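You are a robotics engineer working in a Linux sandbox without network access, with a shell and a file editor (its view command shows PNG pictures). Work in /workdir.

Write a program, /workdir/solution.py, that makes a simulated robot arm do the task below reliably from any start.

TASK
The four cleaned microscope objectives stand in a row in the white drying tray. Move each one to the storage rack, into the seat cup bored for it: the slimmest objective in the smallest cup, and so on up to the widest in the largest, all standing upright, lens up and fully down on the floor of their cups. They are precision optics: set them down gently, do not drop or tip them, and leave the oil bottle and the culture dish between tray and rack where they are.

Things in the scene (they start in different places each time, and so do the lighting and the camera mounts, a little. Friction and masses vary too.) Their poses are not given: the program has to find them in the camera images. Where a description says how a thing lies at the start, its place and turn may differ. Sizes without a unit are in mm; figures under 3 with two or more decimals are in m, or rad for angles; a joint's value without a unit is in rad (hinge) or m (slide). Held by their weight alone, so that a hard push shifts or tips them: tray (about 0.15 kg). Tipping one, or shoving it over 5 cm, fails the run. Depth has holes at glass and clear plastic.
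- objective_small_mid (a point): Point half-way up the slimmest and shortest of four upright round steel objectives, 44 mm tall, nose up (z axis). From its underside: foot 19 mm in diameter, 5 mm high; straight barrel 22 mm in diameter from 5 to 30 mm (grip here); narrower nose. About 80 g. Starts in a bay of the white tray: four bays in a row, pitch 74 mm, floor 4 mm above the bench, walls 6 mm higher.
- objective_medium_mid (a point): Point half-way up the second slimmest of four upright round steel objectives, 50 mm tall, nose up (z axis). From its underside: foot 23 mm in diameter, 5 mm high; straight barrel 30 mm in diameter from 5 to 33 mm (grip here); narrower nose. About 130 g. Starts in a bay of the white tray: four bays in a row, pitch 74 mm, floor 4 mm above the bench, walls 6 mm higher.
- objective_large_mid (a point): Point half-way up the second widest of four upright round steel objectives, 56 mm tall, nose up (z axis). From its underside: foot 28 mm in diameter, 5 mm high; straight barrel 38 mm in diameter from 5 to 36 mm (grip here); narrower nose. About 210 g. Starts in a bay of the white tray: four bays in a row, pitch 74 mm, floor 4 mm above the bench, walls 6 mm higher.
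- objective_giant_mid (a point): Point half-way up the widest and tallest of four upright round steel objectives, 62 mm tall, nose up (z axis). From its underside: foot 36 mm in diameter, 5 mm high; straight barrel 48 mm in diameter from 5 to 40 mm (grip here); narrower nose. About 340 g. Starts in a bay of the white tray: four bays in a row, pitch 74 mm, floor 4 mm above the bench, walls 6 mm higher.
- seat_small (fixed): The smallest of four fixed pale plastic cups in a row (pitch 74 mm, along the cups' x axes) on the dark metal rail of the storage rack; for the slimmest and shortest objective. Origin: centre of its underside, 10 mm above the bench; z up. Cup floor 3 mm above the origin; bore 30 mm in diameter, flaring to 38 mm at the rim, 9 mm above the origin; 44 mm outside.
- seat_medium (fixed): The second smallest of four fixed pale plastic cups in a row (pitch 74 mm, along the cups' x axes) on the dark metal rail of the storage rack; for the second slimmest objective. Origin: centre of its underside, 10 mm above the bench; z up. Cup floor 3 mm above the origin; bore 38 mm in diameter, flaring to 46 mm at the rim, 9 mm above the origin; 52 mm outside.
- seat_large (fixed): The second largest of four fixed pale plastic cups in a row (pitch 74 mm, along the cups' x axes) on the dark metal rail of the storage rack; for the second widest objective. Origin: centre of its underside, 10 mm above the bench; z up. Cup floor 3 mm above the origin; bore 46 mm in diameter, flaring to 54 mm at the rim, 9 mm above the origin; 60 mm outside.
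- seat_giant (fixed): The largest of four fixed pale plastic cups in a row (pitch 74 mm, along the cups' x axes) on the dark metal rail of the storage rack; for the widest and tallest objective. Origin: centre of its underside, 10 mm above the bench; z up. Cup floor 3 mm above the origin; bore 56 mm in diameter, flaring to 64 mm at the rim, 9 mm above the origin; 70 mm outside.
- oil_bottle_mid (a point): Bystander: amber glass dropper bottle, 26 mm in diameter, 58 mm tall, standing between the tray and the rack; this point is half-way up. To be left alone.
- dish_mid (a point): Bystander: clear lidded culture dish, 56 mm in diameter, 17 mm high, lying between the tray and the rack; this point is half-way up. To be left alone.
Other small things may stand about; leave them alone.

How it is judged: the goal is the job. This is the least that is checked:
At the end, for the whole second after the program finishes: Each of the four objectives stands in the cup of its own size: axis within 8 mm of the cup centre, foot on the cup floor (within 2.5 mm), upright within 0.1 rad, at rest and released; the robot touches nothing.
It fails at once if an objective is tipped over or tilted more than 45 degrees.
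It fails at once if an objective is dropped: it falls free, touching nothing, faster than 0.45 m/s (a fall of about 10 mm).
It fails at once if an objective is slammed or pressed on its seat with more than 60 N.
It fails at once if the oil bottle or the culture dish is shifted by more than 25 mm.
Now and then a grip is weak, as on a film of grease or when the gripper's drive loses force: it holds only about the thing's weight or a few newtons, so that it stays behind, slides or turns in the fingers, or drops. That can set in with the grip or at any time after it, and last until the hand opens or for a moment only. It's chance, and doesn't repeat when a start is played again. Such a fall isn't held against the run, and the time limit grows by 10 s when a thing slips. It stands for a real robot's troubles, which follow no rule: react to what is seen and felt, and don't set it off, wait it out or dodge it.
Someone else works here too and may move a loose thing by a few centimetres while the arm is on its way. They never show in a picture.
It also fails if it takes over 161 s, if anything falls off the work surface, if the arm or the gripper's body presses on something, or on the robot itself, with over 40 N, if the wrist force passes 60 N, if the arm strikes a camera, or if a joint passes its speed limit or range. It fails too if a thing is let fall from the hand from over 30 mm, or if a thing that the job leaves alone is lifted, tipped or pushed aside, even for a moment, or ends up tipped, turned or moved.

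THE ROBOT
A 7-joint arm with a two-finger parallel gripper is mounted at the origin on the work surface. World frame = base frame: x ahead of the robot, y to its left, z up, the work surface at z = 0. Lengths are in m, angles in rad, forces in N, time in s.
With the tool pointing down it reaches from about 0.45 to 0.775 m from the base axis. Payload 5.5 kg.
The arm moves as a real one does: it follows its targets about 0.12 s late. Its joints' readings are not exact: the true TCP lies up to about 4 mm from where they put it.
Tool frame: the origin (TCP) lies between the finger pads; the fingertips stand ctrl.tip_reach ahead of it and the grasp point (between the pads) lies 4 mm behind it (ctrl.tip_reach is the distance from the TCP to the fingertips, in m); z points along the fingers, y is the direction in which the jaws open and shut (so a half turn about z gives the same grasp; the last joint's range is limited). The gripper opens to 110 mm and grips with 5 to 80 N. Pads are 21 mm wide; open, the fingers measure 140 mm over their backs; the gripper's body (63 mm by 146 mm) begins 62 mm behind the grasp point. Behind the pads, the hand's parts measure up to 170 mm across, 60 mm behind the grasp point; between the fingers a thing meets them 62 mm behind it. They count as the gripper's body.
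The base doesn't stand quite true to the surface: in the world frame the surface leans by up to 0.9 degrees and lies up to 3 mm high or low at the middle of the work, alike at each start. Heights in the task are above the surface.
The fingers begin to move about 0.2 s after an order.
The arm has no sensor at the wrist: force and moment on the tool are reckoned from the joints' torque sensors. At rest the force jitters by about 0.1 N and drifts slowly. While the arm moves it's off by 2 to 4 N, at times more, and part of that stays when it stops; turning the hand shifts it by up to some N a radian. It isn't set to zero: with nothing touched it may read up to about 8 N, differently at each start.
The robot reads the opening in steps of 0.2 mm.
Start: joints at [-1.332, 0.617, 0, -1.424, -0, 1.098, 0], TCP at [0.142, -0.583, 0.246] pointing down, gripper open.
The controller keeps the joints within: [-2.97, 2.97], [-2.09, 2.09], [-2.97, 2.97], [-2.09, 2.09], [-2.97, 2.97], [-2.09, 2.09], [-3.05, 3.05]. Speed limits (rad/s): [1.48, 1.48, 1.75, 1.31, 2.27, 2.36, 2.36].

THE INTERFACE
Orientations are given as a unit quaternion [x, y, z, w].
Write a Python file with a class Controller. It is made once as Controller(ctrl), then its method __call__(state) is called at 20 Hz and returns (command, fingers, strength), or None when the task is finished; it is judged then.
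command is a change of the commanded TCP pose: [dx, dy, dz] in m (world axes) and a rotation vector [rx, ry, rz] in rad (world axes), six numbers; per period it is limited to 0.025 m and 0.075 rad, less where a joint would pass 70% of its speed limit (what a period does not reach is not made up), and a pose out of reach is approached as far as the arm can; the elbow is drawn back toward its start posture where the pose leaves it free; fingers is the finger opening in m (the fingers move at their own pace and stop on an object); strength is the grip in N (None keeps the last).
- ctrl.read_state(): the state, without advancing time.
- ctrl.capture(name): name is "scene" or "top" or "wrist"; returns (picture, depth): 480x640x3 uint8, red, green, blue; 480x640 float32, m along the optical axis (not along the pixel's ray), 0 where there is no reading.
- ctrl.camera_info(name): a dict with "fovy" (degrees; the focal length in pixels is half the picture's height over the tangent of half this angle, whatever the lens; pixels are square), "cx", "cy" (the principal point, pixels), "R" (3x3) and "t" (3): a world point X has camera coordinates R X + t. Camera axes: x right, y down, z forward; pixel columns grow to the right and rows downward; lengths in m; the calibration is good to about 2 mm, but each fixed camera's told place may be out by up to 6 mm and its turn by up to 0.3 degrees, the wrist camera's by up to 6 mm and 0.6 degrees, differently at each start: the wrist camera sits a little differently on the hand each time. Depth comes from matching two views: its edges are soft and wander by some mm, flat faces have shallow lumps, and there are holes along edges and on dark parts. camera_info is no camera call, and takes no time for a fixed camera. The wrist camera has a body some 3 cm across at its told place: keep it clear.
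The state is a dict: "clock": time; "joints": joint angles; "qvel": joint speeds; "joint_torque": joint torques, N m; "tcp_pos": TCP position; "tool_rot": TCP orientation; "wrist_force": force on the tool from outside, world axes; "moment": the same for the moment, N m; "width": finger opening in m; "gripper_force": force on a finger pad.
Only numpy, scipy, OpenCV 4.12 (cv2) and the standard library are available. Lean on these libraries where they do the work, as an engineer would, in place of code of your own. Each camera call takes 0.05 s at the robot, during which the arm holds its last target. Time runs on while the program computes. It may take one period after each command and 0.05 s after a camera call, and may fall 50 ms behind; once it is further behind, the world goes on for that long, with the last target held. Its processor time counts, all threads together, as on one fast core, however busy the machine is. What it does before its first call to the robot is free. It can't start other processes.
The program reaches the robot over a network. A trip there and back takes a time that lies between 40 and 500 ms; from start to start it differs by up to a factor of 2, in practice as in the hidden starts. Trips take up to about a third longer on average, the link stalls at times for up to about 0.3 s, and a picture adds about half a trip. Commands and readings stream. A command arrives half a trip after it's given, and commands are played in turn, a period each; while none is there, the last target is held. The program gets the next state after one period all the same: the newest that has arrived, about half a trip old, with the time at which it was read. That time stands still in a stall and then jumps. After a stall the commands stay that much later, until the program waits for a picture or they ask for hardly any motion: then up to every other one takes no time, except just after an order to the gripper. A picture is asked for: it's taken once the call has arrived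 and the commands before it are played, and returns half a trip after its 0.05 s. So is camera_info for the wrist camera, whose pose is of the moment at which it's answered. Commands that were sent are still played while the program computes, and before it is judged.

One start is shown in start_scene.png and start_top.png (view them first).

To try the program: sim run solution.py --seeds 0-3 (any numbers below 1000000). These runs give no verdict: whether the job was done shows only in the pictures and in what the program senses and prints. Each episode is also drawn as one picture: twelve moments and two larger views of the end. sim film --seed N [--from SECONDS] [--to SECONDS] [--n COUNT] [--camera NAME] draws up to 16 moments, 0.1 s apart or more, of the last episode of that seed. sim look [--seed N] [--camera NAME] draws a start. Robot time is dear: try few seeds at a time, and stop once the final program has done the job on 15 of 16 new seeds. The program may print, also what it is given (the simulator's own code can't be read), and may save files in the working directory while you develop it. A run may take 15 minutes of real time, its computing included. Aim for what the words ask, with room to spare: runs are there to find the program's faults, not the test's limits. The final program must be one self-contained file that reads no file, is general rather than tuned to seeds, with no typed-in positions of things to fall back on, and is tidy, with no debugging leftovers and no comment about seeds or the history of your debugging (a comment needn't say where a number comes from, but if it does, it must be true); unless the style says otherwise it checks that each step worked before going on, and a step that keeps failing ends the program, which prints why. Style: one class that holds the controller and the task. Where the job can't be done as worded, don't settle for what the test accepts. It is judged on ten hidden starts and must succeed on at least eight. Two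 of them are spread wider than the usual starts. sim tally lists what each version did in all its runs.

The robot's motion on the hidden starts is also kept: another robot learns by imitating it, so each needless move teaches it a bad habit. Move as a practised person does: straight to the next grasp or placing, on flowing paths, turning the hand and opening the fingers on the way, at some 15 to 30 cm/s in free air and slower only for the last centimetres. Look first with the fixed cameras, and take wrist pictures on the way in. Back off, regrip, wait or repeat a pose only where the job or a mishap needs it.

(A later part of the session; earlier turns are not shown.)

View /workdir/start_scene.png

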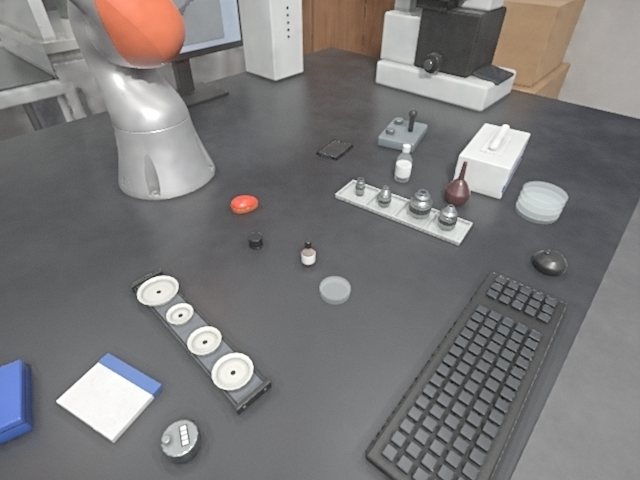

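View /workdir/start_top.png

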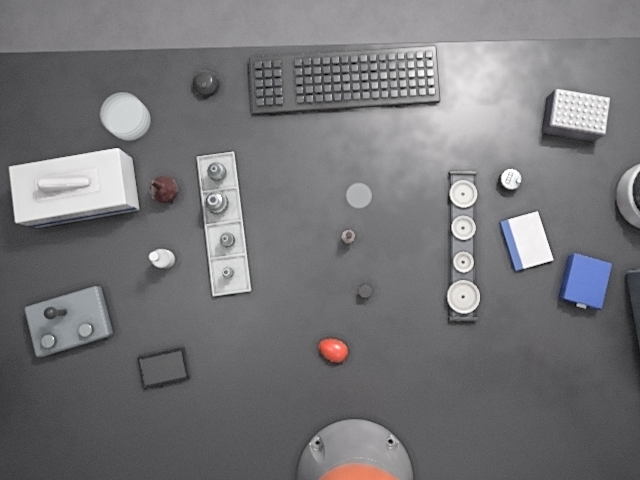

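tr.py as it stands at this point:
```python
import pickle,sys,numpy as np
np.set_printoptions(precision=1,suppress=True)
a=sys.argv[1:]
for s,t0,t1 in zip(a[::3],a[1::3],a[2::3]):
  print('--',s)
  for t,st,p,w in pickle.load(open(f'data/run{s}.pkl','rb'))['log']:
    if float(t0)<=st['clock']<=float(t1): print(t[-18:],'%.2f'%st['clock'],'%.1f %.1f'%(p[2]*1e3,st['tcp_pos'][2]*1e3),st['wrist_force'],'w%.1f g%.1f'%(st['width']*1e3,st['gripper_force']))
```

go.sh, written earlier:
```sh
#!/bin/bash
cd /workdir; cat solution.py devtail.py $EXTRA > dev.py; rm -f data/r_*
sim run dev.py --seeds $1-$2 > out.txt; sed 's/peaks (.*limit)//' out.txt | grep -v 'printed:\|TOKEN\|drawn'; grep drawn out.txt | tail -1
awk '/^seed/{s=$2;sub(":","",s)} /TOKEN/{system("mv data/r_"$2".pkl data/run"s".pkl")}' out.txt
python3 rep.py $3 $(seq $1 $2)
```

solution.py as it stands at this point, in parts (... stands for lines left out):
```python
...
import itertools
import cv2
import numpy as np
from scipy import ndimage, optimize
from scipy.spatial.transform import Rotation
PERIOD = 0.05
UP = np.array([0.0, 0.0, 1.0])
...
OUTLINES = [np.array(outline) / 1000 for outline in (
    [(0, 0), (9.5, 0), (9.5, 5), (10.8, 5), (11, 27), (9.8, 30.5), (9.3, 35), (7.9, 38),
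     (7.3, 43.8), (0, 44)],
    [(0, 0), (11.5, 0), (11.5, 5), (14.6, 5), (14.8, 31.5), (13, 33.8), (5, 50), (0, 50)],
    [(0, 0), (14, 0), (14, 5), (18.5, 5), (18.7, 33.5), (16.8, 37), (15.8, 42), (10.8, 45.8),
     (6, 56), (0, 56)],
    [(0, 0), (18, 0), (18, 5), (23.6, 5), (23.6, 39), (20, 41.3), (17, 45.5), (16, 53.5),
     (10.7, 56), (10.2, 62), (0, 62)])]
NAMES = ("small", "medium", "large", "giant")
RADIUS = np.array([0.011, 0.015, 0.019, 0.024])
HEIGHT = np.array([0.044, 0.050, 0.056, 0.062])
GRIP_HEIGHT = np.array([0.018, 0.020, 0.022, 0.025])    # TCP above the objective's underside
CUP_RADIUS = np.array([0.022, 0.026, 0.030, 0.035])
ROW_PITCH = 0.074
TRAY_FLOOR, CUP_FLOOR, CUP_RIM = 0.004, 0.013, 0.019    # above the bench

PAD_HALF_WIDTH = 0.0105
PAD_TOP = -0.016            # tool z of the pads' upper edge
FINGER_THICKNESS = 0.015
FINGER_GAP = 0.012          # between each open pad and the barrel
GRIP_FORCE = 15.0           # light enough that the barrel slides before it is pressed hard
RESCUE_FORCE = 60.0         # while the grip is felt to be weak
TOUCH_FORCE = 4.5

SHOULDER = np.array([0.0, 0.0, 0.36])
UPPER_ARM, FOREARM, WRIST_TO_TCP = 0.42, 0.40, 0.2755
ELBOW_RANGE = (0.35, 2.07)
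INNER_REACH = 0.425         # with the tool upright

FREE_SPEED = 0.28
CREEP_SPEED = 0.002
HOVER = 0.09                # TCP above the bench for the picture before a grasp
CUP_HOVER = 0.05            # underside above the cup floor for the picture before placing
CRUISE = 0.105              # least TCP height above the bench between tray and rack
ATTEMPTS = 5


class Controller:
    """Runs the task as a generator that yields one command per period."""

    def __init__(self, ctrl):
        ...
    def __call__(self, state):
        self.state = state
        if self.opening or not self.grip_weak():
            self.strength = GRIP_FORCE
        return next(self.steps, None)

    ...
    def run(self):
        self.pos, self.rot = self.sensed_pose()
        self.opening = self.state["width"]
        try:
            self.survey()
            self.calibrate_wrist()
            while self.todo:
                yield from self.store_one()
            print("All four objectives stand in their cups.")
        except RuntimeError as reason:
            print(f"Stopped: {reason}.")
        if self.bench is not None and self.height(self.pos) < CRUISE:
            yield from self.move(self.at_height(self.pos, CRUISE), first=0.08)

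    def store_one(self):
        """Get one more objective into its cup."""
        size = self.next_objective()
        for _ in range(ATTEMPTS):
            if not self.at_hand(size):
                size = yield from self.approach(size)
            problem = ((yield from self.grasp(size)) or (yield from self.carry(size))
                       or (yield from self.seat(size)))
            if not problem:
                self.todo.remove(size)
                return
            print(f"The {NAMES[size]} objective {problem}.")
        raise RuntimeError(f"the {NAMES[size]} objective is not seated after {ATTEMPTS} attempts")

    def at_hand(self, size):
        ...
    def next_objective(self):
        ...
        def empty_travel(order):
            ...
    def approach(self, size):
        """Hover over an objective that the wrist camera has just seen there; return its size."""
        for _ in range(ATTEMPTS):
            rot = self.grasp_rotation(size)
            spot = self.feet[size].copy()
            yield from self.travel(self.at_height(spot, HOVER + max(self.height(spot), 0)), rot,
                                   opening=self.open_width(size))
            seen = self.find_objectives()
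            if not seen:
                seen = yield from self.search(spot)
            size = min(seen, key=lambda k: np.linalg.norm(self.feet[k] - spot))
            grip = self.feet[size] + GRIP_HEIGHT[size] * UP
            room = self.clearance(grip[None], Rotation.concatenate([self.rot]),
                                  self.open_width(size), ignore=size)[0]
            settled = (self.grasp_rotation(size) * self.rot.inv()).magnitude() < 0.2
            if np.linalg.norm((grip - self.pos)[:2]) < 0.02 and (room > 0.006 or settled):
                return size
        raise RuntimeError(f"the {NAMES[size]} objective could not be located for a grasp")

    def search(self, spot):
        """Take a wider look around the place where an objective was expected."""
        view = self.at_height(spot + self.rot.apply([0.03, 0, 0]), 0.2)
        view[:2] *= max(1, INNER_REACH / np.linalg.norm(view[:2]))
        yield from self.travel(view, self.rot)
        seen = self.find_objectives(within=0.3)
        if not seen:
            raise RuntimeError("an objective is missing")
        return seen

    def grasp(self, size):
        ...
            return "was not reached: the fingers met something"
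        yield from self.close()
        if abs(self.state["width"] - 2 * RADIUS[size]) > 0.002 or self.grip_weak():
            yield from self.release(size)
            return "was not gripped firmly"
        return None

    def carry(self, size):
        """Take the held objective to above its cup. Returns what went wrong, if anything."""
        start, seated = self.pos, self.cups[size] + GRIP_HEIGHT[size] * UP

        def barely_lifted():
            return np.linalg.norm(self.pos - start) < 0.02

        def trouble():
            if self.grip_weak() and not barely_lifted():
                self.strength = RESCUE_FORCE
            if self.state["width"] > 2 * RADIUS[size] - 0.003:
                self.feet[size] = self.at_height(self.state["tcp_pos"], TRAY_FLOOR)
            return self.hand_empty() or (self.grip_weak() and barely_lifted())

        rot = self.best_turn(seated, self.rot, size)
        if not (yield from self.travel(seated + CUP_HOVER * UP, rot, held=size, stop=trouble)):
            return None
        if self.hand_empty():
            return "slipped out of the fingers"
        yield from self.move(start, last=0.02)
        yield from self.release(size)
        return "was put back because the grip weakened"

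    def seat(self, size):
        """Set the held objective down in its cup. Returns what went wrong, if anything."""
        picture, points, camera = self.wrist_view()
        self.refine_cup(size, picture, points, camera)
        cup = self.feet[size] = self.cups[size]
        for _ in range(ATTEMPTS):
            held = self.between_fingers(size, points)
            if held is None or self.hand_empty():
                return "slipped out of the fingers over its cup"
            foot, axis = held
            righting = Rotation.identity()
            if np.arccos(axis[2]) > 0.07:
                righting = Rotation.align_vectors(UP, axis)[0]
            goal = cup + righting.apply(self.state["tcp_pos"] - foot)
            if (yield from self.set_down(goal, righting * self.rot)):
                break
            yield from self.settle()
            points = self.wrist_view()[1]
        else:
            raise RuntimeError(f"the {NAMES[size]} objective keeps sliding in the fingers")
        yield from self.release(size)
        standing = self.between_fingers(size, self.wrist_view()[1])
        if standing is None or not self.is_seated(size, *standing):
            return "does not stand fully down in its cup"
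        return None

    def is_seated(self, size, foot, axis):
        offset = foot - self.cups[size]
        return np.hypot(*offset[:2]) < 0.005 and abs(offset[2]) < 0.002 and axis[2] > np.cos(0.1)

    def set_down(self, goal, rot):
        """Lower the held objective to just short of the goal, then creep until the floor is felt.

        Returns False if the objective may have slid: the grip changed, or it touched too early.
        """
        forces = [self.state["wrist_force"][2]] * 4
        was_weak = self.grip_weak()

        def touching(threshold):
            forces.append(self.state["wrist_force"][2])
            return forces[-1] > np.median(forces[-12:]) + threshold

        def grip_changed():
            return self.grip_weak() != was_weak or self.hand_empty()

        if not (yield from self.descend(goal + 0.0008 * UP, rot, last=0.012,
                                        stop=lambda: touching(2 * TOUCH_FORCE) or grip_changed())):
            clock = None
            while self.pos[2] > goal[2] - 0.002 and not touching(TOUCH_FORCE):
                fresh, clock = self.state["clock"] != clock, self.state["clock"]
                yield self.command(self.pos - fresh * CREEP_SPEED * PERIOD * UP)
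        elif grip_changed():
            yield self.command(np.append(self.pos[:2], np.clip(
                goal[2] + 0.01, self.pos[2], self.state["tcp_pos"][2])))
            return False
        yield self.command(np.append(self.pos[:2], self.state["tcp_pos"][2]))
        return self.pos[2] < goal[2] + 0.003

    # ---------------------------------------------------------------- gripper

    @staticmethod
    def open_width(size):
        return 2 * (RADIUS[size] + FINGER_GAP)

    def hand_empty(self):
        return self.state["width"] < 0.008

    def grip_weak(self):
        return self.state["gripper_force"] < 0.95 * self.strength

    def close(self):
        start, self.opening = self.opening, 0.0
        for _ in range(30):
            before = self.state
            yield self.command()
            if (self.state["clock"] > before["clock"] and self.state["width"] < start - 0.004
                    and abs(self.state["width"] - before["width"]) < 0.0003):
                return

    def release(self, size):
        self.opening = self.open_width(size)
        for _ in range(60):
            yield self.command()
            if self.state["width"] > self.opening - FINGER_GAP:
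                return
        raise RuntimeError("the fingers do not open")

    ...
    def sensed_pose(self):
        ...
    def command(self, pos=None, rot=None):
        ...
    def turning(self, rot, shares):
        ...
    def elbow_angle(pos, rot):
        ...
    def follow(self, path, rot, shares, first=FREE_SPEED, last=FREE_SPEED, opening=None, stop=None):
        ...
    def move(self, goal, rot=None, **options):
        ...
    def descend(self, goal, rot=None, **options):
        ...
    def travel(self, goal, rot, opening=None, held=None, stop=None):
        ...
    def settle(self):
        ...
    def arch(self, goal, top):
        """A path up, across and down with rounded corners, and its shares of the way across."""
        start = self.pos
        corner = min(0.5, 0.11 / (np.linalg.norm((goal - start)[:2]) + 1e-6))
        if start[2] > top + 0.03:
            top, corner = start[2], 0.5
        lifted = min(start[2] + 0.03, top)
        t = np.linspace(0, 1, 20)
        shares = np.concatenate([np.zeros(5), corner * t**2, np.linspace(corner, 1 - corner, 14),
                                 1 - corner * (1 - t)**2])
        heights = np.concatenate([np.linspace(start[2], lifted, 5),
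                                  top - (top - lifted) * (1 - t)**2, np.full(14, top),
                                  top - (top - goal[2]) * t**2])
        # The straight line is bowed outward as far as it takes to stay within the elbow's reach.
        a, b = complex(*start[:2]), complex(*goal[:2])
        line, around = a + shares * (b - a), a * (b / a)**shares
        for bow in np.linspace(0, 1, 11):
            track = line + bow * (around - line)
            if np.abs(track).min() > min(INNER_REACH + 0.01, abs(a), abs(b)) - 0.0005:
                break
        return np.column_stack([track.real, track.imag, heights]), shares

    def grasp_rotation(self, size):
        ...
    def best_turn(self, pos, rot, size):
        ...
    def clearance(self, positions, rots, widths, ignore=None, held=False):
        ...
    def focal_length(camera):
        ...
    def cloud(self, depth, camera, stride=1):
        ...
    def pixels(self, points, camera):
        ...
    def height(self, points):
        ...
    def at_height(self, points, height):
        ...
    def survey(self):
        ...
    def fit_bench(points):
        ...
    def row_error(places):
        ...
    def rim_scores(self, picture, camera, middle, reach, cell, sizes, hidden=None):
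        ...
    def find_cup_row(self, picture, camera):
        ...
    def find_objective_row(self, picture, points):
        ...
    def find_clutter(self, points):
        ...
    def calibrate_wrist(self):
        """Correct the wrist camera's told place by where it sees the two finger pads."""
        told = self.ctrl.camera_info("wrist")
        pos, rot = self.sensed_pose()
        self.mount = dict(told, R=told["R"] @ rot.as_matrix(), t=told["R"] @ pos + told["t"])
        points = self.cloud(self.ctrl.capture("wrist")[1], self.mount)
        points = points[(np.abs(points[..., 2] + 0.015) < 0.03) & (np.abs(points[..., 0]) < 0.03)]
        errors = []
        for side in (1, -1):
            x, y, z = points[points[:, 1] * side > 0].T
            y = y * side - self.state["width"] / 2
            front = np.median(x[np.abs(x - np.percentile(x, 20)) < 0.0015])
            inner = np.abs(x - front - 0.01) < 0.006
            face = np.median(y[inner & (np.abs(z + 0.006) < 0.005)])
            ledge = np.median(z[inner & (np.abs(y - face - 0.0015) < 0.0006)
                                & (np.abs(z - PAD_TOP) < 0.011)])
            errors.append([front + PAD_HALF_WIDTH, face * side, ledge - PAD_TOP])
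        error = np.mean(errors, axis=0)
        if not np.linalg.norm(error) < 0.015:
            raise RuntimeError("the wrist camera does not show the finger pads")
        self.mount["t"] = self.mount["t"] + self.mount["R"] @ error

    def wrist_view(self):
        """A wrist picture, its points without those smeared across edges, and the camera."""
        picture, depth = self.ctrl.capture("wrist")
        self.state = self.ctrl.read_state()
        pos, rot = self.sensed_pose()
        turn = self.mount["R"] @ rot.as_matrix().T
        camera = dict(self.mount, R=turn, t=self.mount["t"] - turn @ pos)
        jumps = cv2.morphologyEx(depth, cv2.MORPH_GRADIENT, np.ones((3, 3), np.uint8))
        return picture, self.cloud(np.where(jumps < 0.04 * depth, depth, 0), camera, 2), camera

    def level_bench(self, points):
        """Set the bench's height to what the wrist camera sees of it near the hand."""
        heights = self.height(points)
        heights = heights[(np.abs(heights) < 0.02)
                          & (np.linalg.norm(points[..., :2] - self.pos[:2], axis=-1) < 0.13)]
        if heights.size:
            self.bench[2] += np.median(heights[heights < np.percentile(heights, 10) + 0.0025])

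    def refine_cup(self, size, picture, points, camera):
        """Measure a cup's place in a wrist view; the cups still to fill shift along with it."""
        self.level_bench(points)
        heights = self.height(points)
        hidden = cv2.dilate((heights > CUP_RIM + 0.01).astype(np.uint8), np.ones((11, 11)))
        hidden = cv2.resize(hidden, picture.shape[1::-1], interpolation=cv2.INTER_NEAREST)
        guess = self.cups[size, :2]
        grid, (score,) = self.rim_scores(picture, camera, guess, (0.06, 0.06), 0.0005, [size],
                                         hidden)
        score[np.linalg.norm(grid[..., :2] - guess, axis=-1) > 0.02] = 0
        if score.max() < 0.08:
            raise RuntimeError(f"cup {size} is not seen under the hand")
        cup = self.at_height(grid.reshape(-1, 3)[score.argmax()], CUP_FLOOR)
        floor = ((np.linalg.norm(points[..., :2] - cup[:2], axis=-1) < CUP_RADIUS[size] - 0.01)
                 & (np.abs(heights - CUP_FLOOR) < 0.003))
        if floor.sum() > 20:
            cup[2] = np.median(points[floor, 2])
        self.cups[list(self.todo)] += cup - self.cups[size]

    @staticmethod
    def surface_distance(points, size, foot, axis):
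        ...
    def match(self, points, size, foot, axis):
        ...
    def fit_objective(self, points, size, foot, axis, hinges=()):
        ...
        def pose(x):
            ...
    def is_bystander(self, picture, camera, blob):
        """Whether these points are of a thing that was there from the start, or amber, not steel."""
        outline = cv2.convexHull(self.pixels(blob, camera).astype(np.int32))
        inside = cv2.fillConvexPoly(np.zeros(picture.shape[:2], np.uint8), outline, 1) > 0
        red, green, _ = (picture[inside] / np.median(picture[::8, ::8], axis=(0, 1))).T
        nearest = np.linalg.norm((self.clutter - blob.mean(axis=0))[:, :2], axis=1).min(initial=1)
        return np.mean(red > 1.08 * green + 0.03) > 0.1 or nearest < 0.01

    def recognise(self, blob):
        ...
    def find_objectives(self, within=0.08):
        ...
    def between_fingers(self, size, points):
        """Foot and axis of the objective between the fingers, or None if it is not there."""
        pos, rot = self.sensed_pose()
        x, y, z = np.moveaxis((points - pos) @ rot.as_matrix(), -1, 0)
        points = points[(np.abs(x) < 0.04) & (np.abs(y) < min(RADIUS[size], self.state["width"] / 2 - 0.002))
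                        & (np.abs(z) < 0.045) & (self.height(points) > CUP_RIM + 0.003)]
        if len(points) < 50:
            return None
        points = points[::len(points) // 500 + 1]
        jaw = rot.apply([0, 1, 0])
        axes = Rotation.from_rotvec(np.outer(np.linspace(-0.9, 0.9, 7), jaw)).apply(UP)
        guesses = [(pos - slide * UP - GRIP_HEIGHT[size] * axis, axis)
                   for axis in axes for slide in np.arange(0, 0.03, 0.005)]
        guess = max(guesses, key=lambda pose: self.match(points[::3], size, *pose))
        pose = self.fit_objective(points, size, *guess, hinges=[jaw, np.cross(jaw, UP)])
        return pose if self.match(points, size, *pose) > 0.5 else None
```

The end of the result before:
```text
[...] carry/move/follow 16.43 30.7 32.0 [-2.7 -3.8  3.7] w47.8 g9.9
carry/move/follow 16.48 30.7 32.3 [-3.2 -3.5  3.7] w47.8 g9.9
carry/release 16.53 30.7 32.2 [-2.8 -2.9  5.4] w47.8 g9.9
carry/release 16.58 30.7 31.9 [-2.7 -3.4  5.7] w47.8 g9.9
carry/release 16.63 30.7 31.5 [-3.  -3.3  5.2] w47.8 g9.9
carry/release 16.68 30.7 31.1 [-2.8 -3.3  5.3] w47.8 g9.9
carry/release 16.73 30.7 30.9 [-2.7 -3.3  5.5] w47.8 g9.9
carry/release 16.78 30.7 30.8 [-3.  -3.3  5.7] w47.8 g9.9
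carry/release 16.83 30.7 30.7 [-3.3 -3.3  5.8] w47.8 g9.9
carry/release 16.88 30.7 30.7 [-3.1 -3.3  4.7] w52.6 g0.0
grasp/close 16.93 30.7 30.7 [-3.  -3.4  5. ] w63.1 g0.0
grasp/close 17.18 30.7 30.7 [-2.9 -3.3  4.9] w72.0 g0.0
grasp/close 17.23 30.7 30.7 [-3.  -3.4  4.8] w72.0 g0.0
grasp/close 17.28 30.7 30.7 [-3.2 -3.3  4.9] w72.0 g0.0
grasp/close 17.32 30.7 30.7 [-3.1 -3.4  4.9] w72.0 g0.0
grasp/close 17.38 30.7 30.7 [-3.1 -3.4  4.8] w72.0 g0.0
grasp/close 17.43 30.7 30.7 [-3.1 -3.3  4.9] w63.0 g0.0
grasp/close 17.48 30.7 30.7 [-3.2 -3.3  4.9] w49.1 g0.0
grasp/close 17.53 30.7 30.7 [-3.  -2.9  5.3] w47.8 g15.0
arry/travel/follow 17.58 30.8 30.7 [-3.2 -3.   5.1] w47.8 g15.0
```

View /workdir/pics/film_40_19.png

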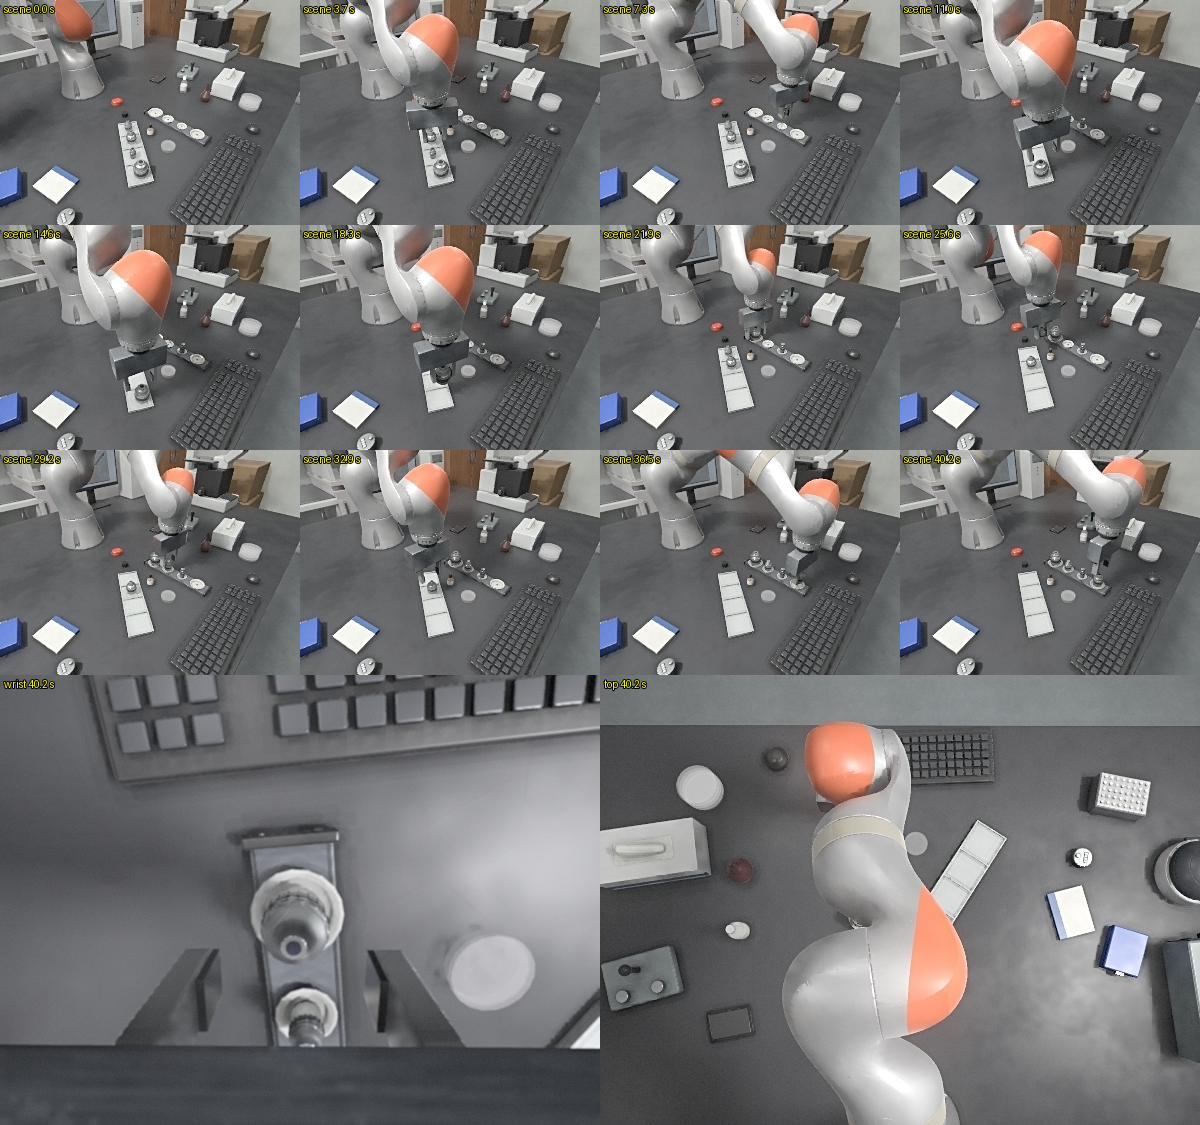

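```bash
cd /workdir; python3 - <<'E'
s=open('solution.py').read()
def rep(a,b):
    global s
    assert s.count(a)==1,a
    s=s.replace(a,b)
def sect(a,b,new):
    global s
    i=s.index(a);j=s.index(b,i);s=s[:i]+new+s[j:]
sect("GRIP_FORCE = 15.0","TOUCH_FORCE","""GRIP_FORCE = 35.0
RESCUE_FORCE = 60.0         # once the grip is felt to weaken in the air
LANDING_FORCE = 15.0        # light enough that the barrel slides before it is pressed hard
""")
rep("""        if self.opening or not self.grip_weak():
            self.strength = GRIP_FORCE
""","")
rep("""            self.survey()
            self.calibrate_wrist()
""","""            self.survey()
            self.calibrate_wrist()
""")
rep("""                size = yield from self.approach(size)
            problem = ((yield from self.grasp(size)) or (yield from self.carry(size))
                       or (yield from self.seat(size)))
""","""                size = yield from self.approach(size)
                if self.is_seated(size, self.feet[size], UP):
                    return size
            problem = ((yield from self.grasp(size)) or (yield from self.carry(size))
                       or (yield from self.seat(size)))
""")
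rep("""                self.todo.remove(size)
                return
""","""                return size
""")
rep("                yield from self.store_one()","                self.todo.remove((yield from self.store_one()))")
rep('"""Get one more objective into its cup."""','"""Get one more objective into its cup; return its size."""')
rep("""        for _ in range(ATTEMPTS):
            rot = self.grasp_rotation(size)""","""        self.opening = self.opening or self.open_width(size)
        for _ in range(ATTEMPTS):
            rot = self.grasp_rotation(size)""")
rep('raise RuntimeError("an objective is missing")','raise RuntimeError("an objective is not found standing upright near where it was")')
rep("""            settled = (self""","""            well_turned = (self""")
rep("or settled)","or well_turned)")
sect("    def carry(self","    def is_seated",'''    def carry(self, size):
        """Take the held objective to above its cup. Returns what went wrong, if anything."""
        start, origin = self.pos, self.feet[size].copy()
        seated = self.cups[size] + GRIP_HEIGHT[size] * UP

        def trouble():
            if self.state["width"] > 2 * RADIUS[size] - 0.003:
                self.feet[size] = self.at_height(self.state["tcp_pos"], TRAY_FLOOR)
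            if self.grip_weak():
                if np.linalg.norm(self.pos - start) < STRAIGHT_LIFT:
                    return True
                self.strength = RESCUE_FORCE
            return self.hand_empty()

        rot = self.best_turn(seated, self.rot, size)
        if not (yield from self.travel(seated + CUP_HOVER * UP, rot, held=size, stop=trouble)):
            return None
        if self.hand_empty() or not (yield from self.put_down(size, origin)):
            return "slipped out of the fingers"
        return "was put back because the grip weakened"

    def seat(self, size):
        """Set the held objective down in its cup. Returns what went wrong, if anything."""
        for _ in range(ATTEMPTS):
            picture, points, camera = self.wrist_view()
            if self.refine_cup(size, picture, points, camera):
                break
        else:
            raise RuntimeError(f"the {NAMES[size]} cup is not seen under the hand")
        self.feet[size] = self.cups[size]
        if not (yield from self.put_down(size, self.cups[size], points)):
            return "slipped out of the fingers over its cup"
        standing = self.between_fingers(size, self.wrist_view()[1])
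        if standing is None or not self.is_seated(size, *standing):
            return "does not stand fully down in its cup"
        return None

    def put_down(self, size, spot, points=None):
        """Stand the objective on the spot, however it sits in the hand; False if it is lost."""
        for _ in range(ATTEMPTS):
            if points is None:
                yield from self.settle()
                points = self.wrist_view()[1]
            if self.hand_empty():
                return False
            held, points = self.between_fingers(size, points), None
            if held is None:
                continue
            foot, axis = held
            righting = Rotation.identity()
            if axis[2] < np.cos(0.07):
                righting = Rotation.align_vectors(UP, axis)[0]
            goal = spot + righting.apply(self.state["tcp_pos"] - foot)
            if (yield from self.touch_down(goal, righting * self.rot)):
                yield from self.release(size)
                return True
        raise RuntimeError(f"the {NAMES[size]} objective could not be set down safely")

''')
sect("    def set_down(self","    # ---------------------------------------------------------------- gripper",'''    def touch_down(self, goal, rot):
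        """Lower the held objective to just short of the goal, then creep until the floor is felt.

        Returns False if the objective may have slid: the grip changed, or it touched too early.
        """
        forces = [self.state["wrist_force"][2]] * 4
        was_weak, width = self.grip_weak(), self.state["width"]

        def touching(threshold):
            forces.append(self.state["wrist_force"][2])
            return forces[-1] > np.median(forces[-12:]) + threshold

        def grip_changed():
            return self.grip_weak() != was_weak or abs(self.state["width"] - width) > 0.0015

        def interrupted():
            if grip_changed() or touching(2 * TOUCH_FORCE):
                return True
            if not was_weak and self.pos[2] < goal[2] + 0.02:
                self.strength = LANDING_FORCE
            return False

        stopped = yield from self.descend(goal + 0.0008 * UP, rot, last=0.012, stop=interrupted)
        clock = None
        while not stopped and self.pos[2] > goal[2] - 0.002 and not touching(TOUCH_FORCE):
            fresh, clock = self.state["clock"] != clock, self.state["clock"]
            yield self.command(self.pos - fresh * CREEP_SPEED * PERIOD * UP)
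        # The target runs ahead of the arm: take back the part of it that would press.
        level = self.state["tcp_pos"][2]
        landed = level < goal[2] + 0.002
        if not landed:
            level = np.clip(goal[2] + 0.015, self.pos[2], level) if grip_changed() else level + 0.003
        yield self.command(np.append(self.pos[:2], level))
        return landed

''')
sect("    def close(self","    def release",'''    def close(self):
        self.opening, self.strength = 0.0, GRIP_FORCE
        for _ in range(30):
            before = self.state
            yield self.command()
            still = (self.state["clock"] > before["clock"]
                     and abs(self.state["width"] - before["width"]) < 0.0003)
            if self.hand_empty() or (still and self.state["gripper_force"] > 2):
                return

''')
rep("ATTEMPTS = 5","STRAIGHT_LIFT = 0.03        # before the hand starts to move across\nATTEMPTS = 6")
rep("""        if start[2] > top + 0.03:
            top, corner = start[2], 0.5
        lifted = min(start[2] + 0.03, top)""","""        if start[2] > top:
            top, corner = start[2], 0.5
        lifted = min(start[2] + STRAIGHT_LIFT, top)""")
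rep("""        points = self.cloud(self.ctrl.capture("wrist")[1], self.mount)
""","""        depth = self.ctrl.capture("wrist")[1]
        points = self.cloud(depth, self.mount)
""")
rep('''by where it sees the two finger pads."""''','''by the finger pads, and the survey's heights by it."""''')
rep("""self.mount["R"] @ error

""","""self.mount["R"] @ error
        shift = self.level_bench(self.cloud(depth, self.wrist_camera(), 2))
        for places in (self.cups, self.feet, self.clutter):
            places[:, 2] += shift

    def wrist_camera(self):
        pos, rot = self.sensed_pose()
        turn = self.mount["R"] @ rot.as_matrix().T
        return dict(self.mount, R=turn, t=self.mount["t"] - turn @ pos)

""")
rep("""        pos, rot = self.sensed_pose()
        turn = self.mount["R"] @ rot.as_matrix().T
        camera = dict(self.mount, R=turn, t=self.mount["t"] - turn @ pos)
""","""        camera = self.wrist_camera()
""")
sect("    def level_bench","    def refine_cup",'''    def level_bench(self, points):
        """Shift the bench to where the wrist camera sees it near the hand; return the shift."""
        heights = self.height(points)
        heights = heights[(np.abs(heights) < 0.025)
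                          & (np.linalg.norm(points[..., :2] - self.pos[:2], axis=-1) < 0.13)]
        if not heights.size:
            return 0.0
        shift = np.median(heights[heights < np.percentile(heights, 10) + 0.0025])
        self.bench[2] += shift
        return shift

''')
rep('''"""Measure a cup's place in a wrist view; the cups still to fill shift along with it."""''','''"""Shift the cups still to fill to where a wrist view shows this one; False if it does not."""''')
rep("(0.06, 0.06), 0.0005","(0.065, 0.065), 0.0005")
rep("axis=-1) > 0.02] = 0","axis=-1) > 0.026] = 0")
rep("""        if score.max() < 0.08:
            raise RuntimeError(f"cup {size} is not seen under the hand")""","""        if score.max() < 0.08:
            return False""")
rep("""+= cup - self.cups[size]
""","""+= cup - self.cups[size]
        return True
""")
rep("""        outline = cv2.convexHull(self.pixels(blob, camera).astype(np.int32))""","""        column = np.vstack([blob, self.at_height(blob, CUP_RIM)])
        outline = cv2.convexHull(self.pixels(column, camera).astype(np.int32))""")
rep('"""Whether these points are of a thing that was there from the start, or amber, not steel."""','"""Whether these points belong to known clutter, or to something amber and so not steel."""')
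rep("""        points = points[(np.abs(x) < 0.04) & (np.abs(y) < min(RADIUS[size], self.state["width"] / 2 - 0.002))
                        & (np.abs(z) < 0.045) & (self.height(points) > CUP_RIM + 0.003)]""","""        gap = min(RADIUS[size], self.state["width"] / 2 - 0.002)
        points = points[(np.abs(x) < 0.04) & (np.abs(y) < gap) & (np.abs(z) < 0.045)
                        & (self.height(points) > CUP_RIM + 0.003)]""")
open('solution.py','w').write(s)
E
sed -i 's/set_down/touch_down/g' devtail.py
cat > inj1.py <<'E'
# stale estimates (as if the tray had been moved) and a forced lean
INNER_REACH=0.46
D=Controller
class Controller(D):
    n=0
    def next_objective(s):
        k=super().next_objective();a=[0,np.pi/2,np.pi,-.6][s.n%4];s.n+=1
        s.feet[k,:2]+=.04*np.array([np.cos(a),np.sin(a)]);return k
E
cat > inj2.py <<'E'
# let go of the objective in flight
D=Controller
class Controller(D):
    n=0;t=None
    def carry(s,k):
        s.n+=1;s.t=0 if s.n in(1,4) else None;return (yield from super().carry(k))
    def command(s,*a):
        c,o,f=super().command(*a)
        if s.t is not None:
            s.t+=1
            if 20<=s.t<22: o=s.state['width']+.004
        return c,o,f
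E
EXTRA=inj1.py ./go.sh 0 0 -v;  EXTRA=inj2.py ./go.sh 4 5 -v
```

```text
seed 0: ran (43.6 s, 0.29 s of it while the program computed)
  : {'wrist_N': 20.19, 'joint_speed': 0.52}
    The giant objective was put back because the grip weakened.
    All four objectives stand in their cups.
1 run
seed 0 drawn, picture: /workdir/pics/film_41_0.png
== seed 0 42.1833
4.67 find 0:[-1.1 -2.2 -1.7] 2:[-6.   1.2 -1.7] 1:[-48.1   3.2  -1.8] m 0.79 yaw 0.56
5.44 find 0:[ 0.6 -0.4  0.1] 2:[ 1.2 -0.4  0. ] m 0.71 yaw 0.58
8.92   cup 2 [-2.5 -3.5 -1.3] 0.36 h 13.1
8.92   between 2 tool [ 0.7  0.4 22.2] tilt mrad [-10.6  -9. ] cup [ 1.7  3.8 51.1] m 0.93
10.42   touch dz 0.1
10.92   between 2 tool [ 0.6  0.3 22.2] tilt mrad [-8.  1.] cup [ 0.1 -0.1  0.1] m 0.94
13.59 find 3:[ -1.3 -35.9  -1.8] m 0.91 yaw 0.76
14.32 find 3:[-0.5 -0.7  0.4] 0:[-0.1 -3.2  0.6] m 0.76 yaw 0.72
16.11   between 3 tool [ 0.   0.3 30.4] tilt mrad [-5.  -6.1] cup [ -9.6 401.4  -4. ] m 0.94
17.35   touch dz -0.0
17.94   between 3 tool [ 0.1  0.1 30.5] tilt mrad [-8.   3.6] cup [ -9.2 401.  -13. ] m 0.94
21.27   cup 3 [-0.   0.   0.4] 0.37 h 13.0
21.27   between 3 tool [ 0.3 -0.1 24.9] tilt mrad [-9.9  6.1] cup [-0.4 -0.1 49.6] m 0.94
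22.98   touch dz 0.2
23.76   between 3 tool [-0.3  0.1 24.9] tilt mrad [6.1 3.9] cup [0.5 0.3 0.2] m 0.94
26.45 find 0:[39.9  3.1 -0.5] m 0.77 yaw 0.26
27.33 find 0:[ 0.  -0.8  0. ] m 0.73 yaw 0.24
31.28   cup 0 [-1.  0. -0.] 0.38 h 13.2
31.28   between 0 tool [-0.3 -0.2 17.9] tilt mrad [15.8  4.5] cup [ 1.2 -0.1 50.2] m 0.95
32.23   touch dz 3.0
32.45   between 0 tool [ 0.   0.1 18.6] tilt mrad [ 4.5 -1. ] cup [-0.4  0.2  1.2] m 0.95
32.79   touch dz 1.9
33.28   between 0 tool [-0.1  0.1 20.2] tilt mrad [8.3 9.3] cup [0.1 0.  0.3] m 0.95
35.46 find 1:[-33.6  23.6   0.2] m 0.81 yaw 0.23
36.18 find 1:[ 0.3  0.4 -0.4] m 0.76 yaw 0.22
39.71   cup 1 [-0.5 -1.  -0.4] 0.45 h 13.1
39.71   between 1 tool [-3.5 -0.3 19.4] tilt mrad [160.6   6.9] cup [ 1.5  0.9 50.8] m 0.93
41.07   touch dz 0.4
41.54   between 1 tool [-3.4  0.1 19.6] tilt mrad [156.8   5.5] cup [-0.2  0.4  0.2] m 0.93
   ! seat/put_down/touch_down/touch_down/descend/follow t=9.38 z=59 w=37.7 g=15.0
   ! carry/put_down/settle t=15.78 z=28 w=47.6 g=29.4
   ! carry/put_down/settle t=15.82 z=30 w=47.6 g=28.5
   ! carry/put_down/settle t=15.88 z=34 w=47.4 g=35.0
   ! carry/put_down/touch_down/touch_down/descend/follow t=16.25 z=40 w=47.8 g=15.0
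   ! seat/put_down/touch_down/touch_down/descend/follow t=21.73 z=62 w=47.8 g=15.0
   ! seat/put_down/touch_down/touch_down/descend/follow t=31.73 z=55 w=21.7 g=15.0
   ! seat/put_down/touch_down/touch_down t=32.18 z=35 w=21.9 g=5.9
   ! seat/put_down/touch_down/touch_down t=32.75 z=34 w=21.5 g=15.0
   ! seat/put_down/touch_down/touch_down/descend/follow t=40.16 z=57 w=29.7 g=15.0
seed 4: ran (31.23 s, 0.27 s of it while the program computed)
  : {'wrist_N': 9.83, 'joint_speed': 0.44}
    The medium objective slipped out of the fingers.
    The giant objective slipped out of the fingers.
    Stopped: an objective is not found standing upright near where it was.
seed 5: ran (27.37 s, 0.28 s of it while the program computed)
  : {'wrist_N': 9.0, 'joint_speed': 0.39}
    The medium objective slipped out of the fingers.
    Stopped: an objective is not found standing upright near where it was.
2 run
seed 5 drawn, picture: /workdir/pics/film_43_5.png
== seed 4 29.7
4.99 find 3:[ 7.4  2.6 -0.1] 1:[ 6.3  3.2 -0.5] m 0.73 yaw -0.02
8.64 find 1:[-4.9  3.6 -4.2] 3:[-3.3 -2.4 -0. ] m 0.88 yaw -0.41
11.79   cup 1 [ 6.5 -3.  -0.2] 0.40 h 13.1
11.79   between 1 tool [-1.2 -0.5 20.4] tilt mrad [25.5 12.6] cup [-5.7  2.2 49.8] m 0.94
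13.44   touch dz -0.2
13.94   between 1 tool [-0.9 -0.8 20.3] tilt mrad [16.3 24.5] cup [-0.3 -0.2 -0.1] m 0.94
16.43 find 2:[6.6 2.7 0. ] m 0.49 yaw -0.19
20.03   cup 2 [-0.5 -1.   0.4] 0.34 h 13.1
20.03   between 2 tool [-0.4 -0.6 22.5] tilt mrad [ 0.1 12.6] cup [ 0.7  0.4 49.1] m 0.94
21.83   touch dz -0.5
22.33   between 2 tool [-0.2 -0.7 22.4] tilt mrad [-6.6 17.6] cup [-0.3 -0.1 -0.5] m 0.94
24.88 find 3:[ 3.4  0.8 -0.1] m 0.93 yaw -0.12
28.75 find m 0.24 yaw -0.28
29.84 find m 0.19 yaw -0.28
   ! carry/carry/travel/follow t=7.39 z=106 w=31.4 g=0.0
   ! carry/carry/travel/follow t=7.44 z=106 w=32.7 g=0.0
   ! carry/carry/travel/follow t=7.49 z=106 w=28.4 g=0.0
   ! carry/carry/travel/follow t=7.54 z=106 w=13.7 g=0.0
   ! seat/put_down/touch_down/touch_down/descend/follow t=12.24 z=59 w=29.7 g=15.0
   ! seat/put_down/touch_down/touch_down/descend/follow t=20.48 z=62 w=37.7 g=15.0
   ! carry/carry/travel/follow t=27.38 z=106 w=49.1 g=0.0
   ! carry/carry/travel/follow t=27.43 z=106 w=50.8 g=0.0
   ! carry/carry/travel/follow t=27.48 z=106 w=48.3 g=0.0
   ! carry/carry/travel/follow t=27.53 z=106 w=34.6 g=0.0
   ! carry/carry/travel/follow t=27.58 z=106 w=16.2 g=0.0
== seed 5 25.8167
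3.32 find 2:[ 1.8 -0.4 -0.8] 1:[ 2.9 -9.2 -1.3] m 0.74 yaw -0.57
7.04 find m 0.74 yaw -0.17
8.20 find 3:[ 4.8 -4.6 -0.2] 2:[1.9 0.3 0.5] m 0.60 yaw -0.17
9.94 find 3:[-1.3 -1.  -0.1] 2:[-1.7 -0.8 -0.6] m 0.62 yaw -0.23
13.20   cup 2 [ 2.  -0.5 -0.9] 0.36 h 13.1
13.20   between 2 tool [-0.1 -0.4 22.3] tilt mrad [ 7.2 11.8] cup [-2.1  0.  50.6] m 0.94
14.86   touch dz -0.2
15.43   between 2 tool [ 0.2 -0.1 22.3] tilt mrad [-4.5  5.9] cup [-0.2  0.4 -0.2] m 0.95
17.57 find 0:[ 1.9 -0.6 -0.4] 3:[-0.  -0.9 -0.4] m 0.91 yaw -0.23
21.07   cup 3 [-0.5 -1.  -0.2] 0.33 h 13.1
21.07   between 3 tool [-0.1 -0.5 25. ] tilt mrad [ 2.5 15.2] cup [ 0.4  0.4 50.1] m 0.94
22.68   touch dz -0.2
23.21   between 3 tool [ 0.2 -0.6 24.9] tilt mrad [-3.5 13.8] cup [-0.3 -0.  -0. ] m 0.94
24.81 find m 0.94 yaw -0.17
25.98 find m 0.88 yaw -0.17
   ! carry/carry/travel/follow t=4.47 z=24 w=29.4 g=35.0
   ! carry/carry/travel/follow t=5.76 z=102 w=31.9 g=0.0
   ! carry/carry/travel/follow t=5.82 z=102 w=32.4 g=0.0
   ! carry/carry/travel/follow t=5.86 z=102 w=24.0 g=0.0
   ! carry/carry/travel/follow t=5.92 z=102 w=8.0 g=0.0
   ! seat/put_down/touch_down/touch_down/descend/follow t=13.66 z=58 w=37.7 g=15.0
   ! seat/put_down/touch_down/touch_down/descend/follow t=21.52 z=61 w=47.8 g=15.0
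```

View /workdir/pics/film_43_5.png

View /workdir/pics/film_43_4.png

```bash
cd /workdir; python3 tr.py 0 31.9 33.1
```

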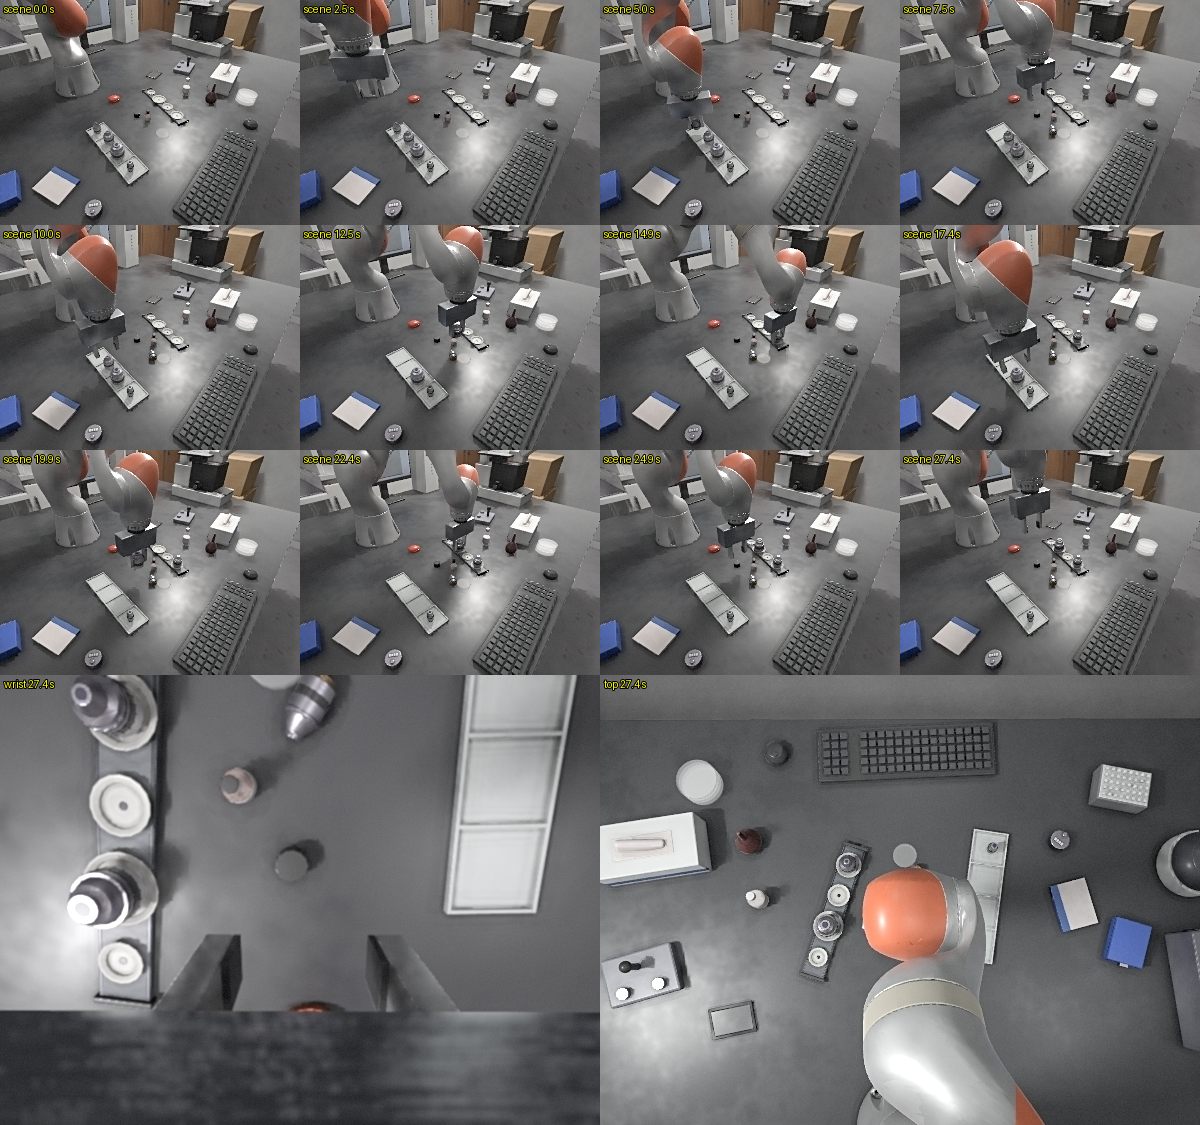

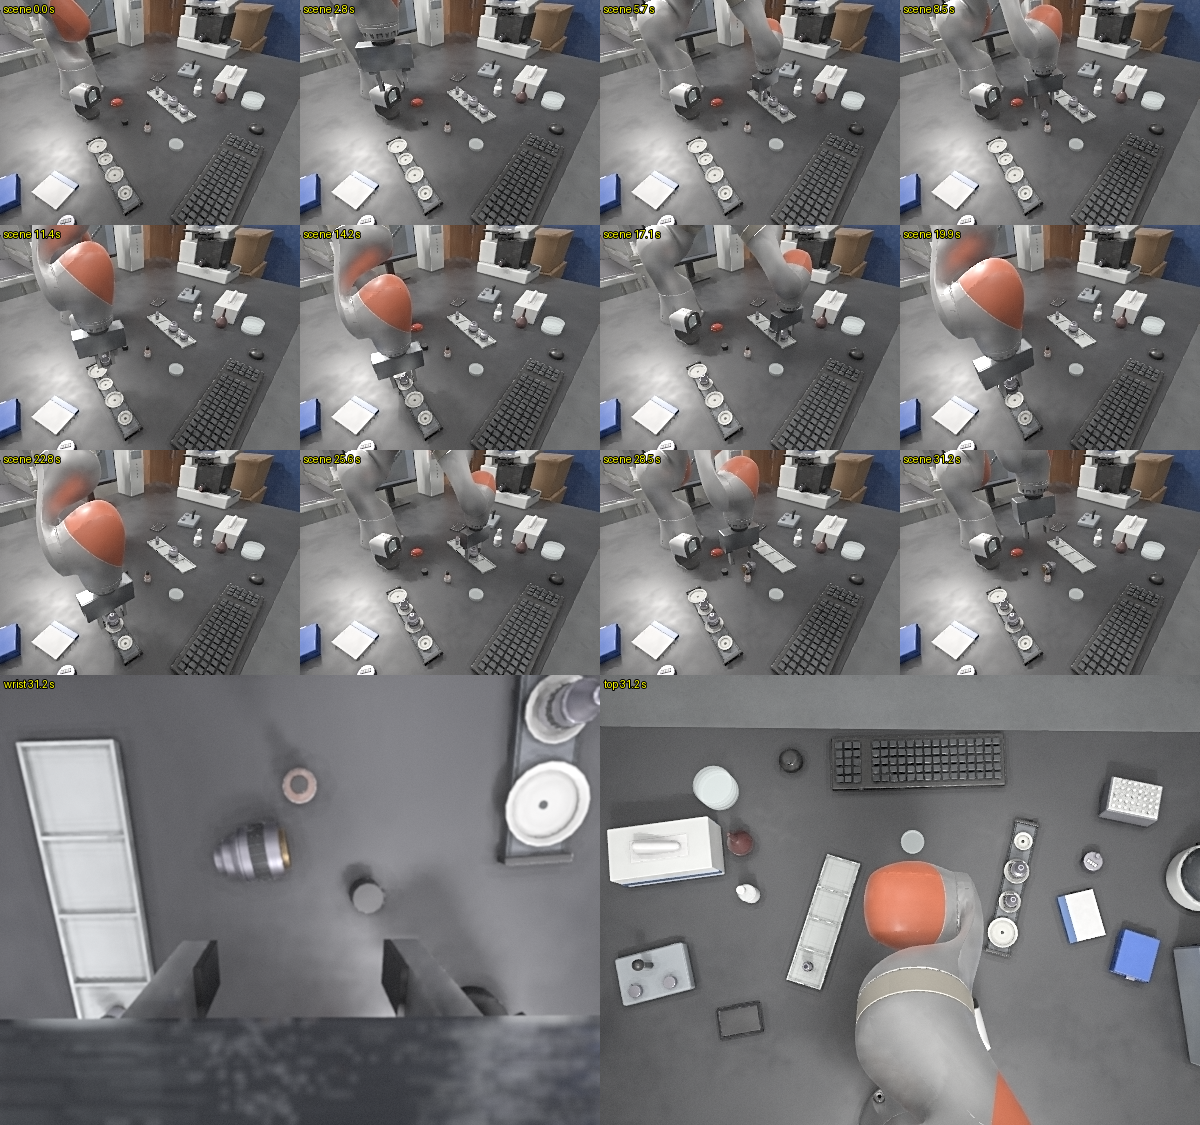

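```text
-- 0
own/descend/follow 32.03 32.5 36.4 [-3.2 -0.5 -5.6] w21.7 g15.0
own/descend/follow 32.08 32.4 36.0 [-3.3 -0.6 -5. ] w21.7 g15.0
own/descend/follow 32.13 32.3 35.4 [-3.3 -0.9 -4.9] w21.7 g15.0
ch_down/touch_down 32.18 34.6 34.6 [-3.6 -1.3 -5. ] w21.9 g5.9
own/descend/follow 32.23 34.6 33.8 [-4.3 -0.6 -4.3] w21.9 g5.2
own/descend/follow 32.50 34.4 34.1 [-5.1 -0.3 -6.2] w21.9 g5.1
own/descend/follow 32.55 34.2 34.4 [-4.7 -0.9 -6.4] w21.9 g5.1
own/descend/follow 32.61 33.8 34.5 [-4.9 -1.2 -6.2] w21.9 g5.1
own/descend/follow 32.65 33.5 34.5 [-4.9 -1.3 -5.7] w21.9 g5.1
own/descend/follow 32.71 33.2 34.3 [-5.1 -0.7 -5. ] w21.9 g5.1
ch_down/touch_down 32.75 34.2 34.2 [-6.1 -0.1  2.3] w21.5 g15.0
t/put_down/release 32.79 34.2 34.1 [-8.  -0.  10.5] w21.5 g15.0
t/put_down/release 32.85 34.2 34.0 [-9.7  0.5 17.9] w21.5 g15.0
t/put_down/release 32.91 34.2 34.1 [-7.8 -0.4  6.3] w21.5 g15.0
t/put_down/release 32.95 34.2 34.2 [-6.4 -1.   0.4] w21.5 g15.0
t/put_down/release 33.00 34.2 34.2 [-5.7 -1.1 -1.7] w21.5 g15.0
t/put_down/release 33.05 34.2 34.2 [-5.4 -1.1 -2.6] w21.5 g15.0
t/put_down/release 33.10 34.2 34.2 [-6.  -0.8 -4.5] w28.4 g0.0
```

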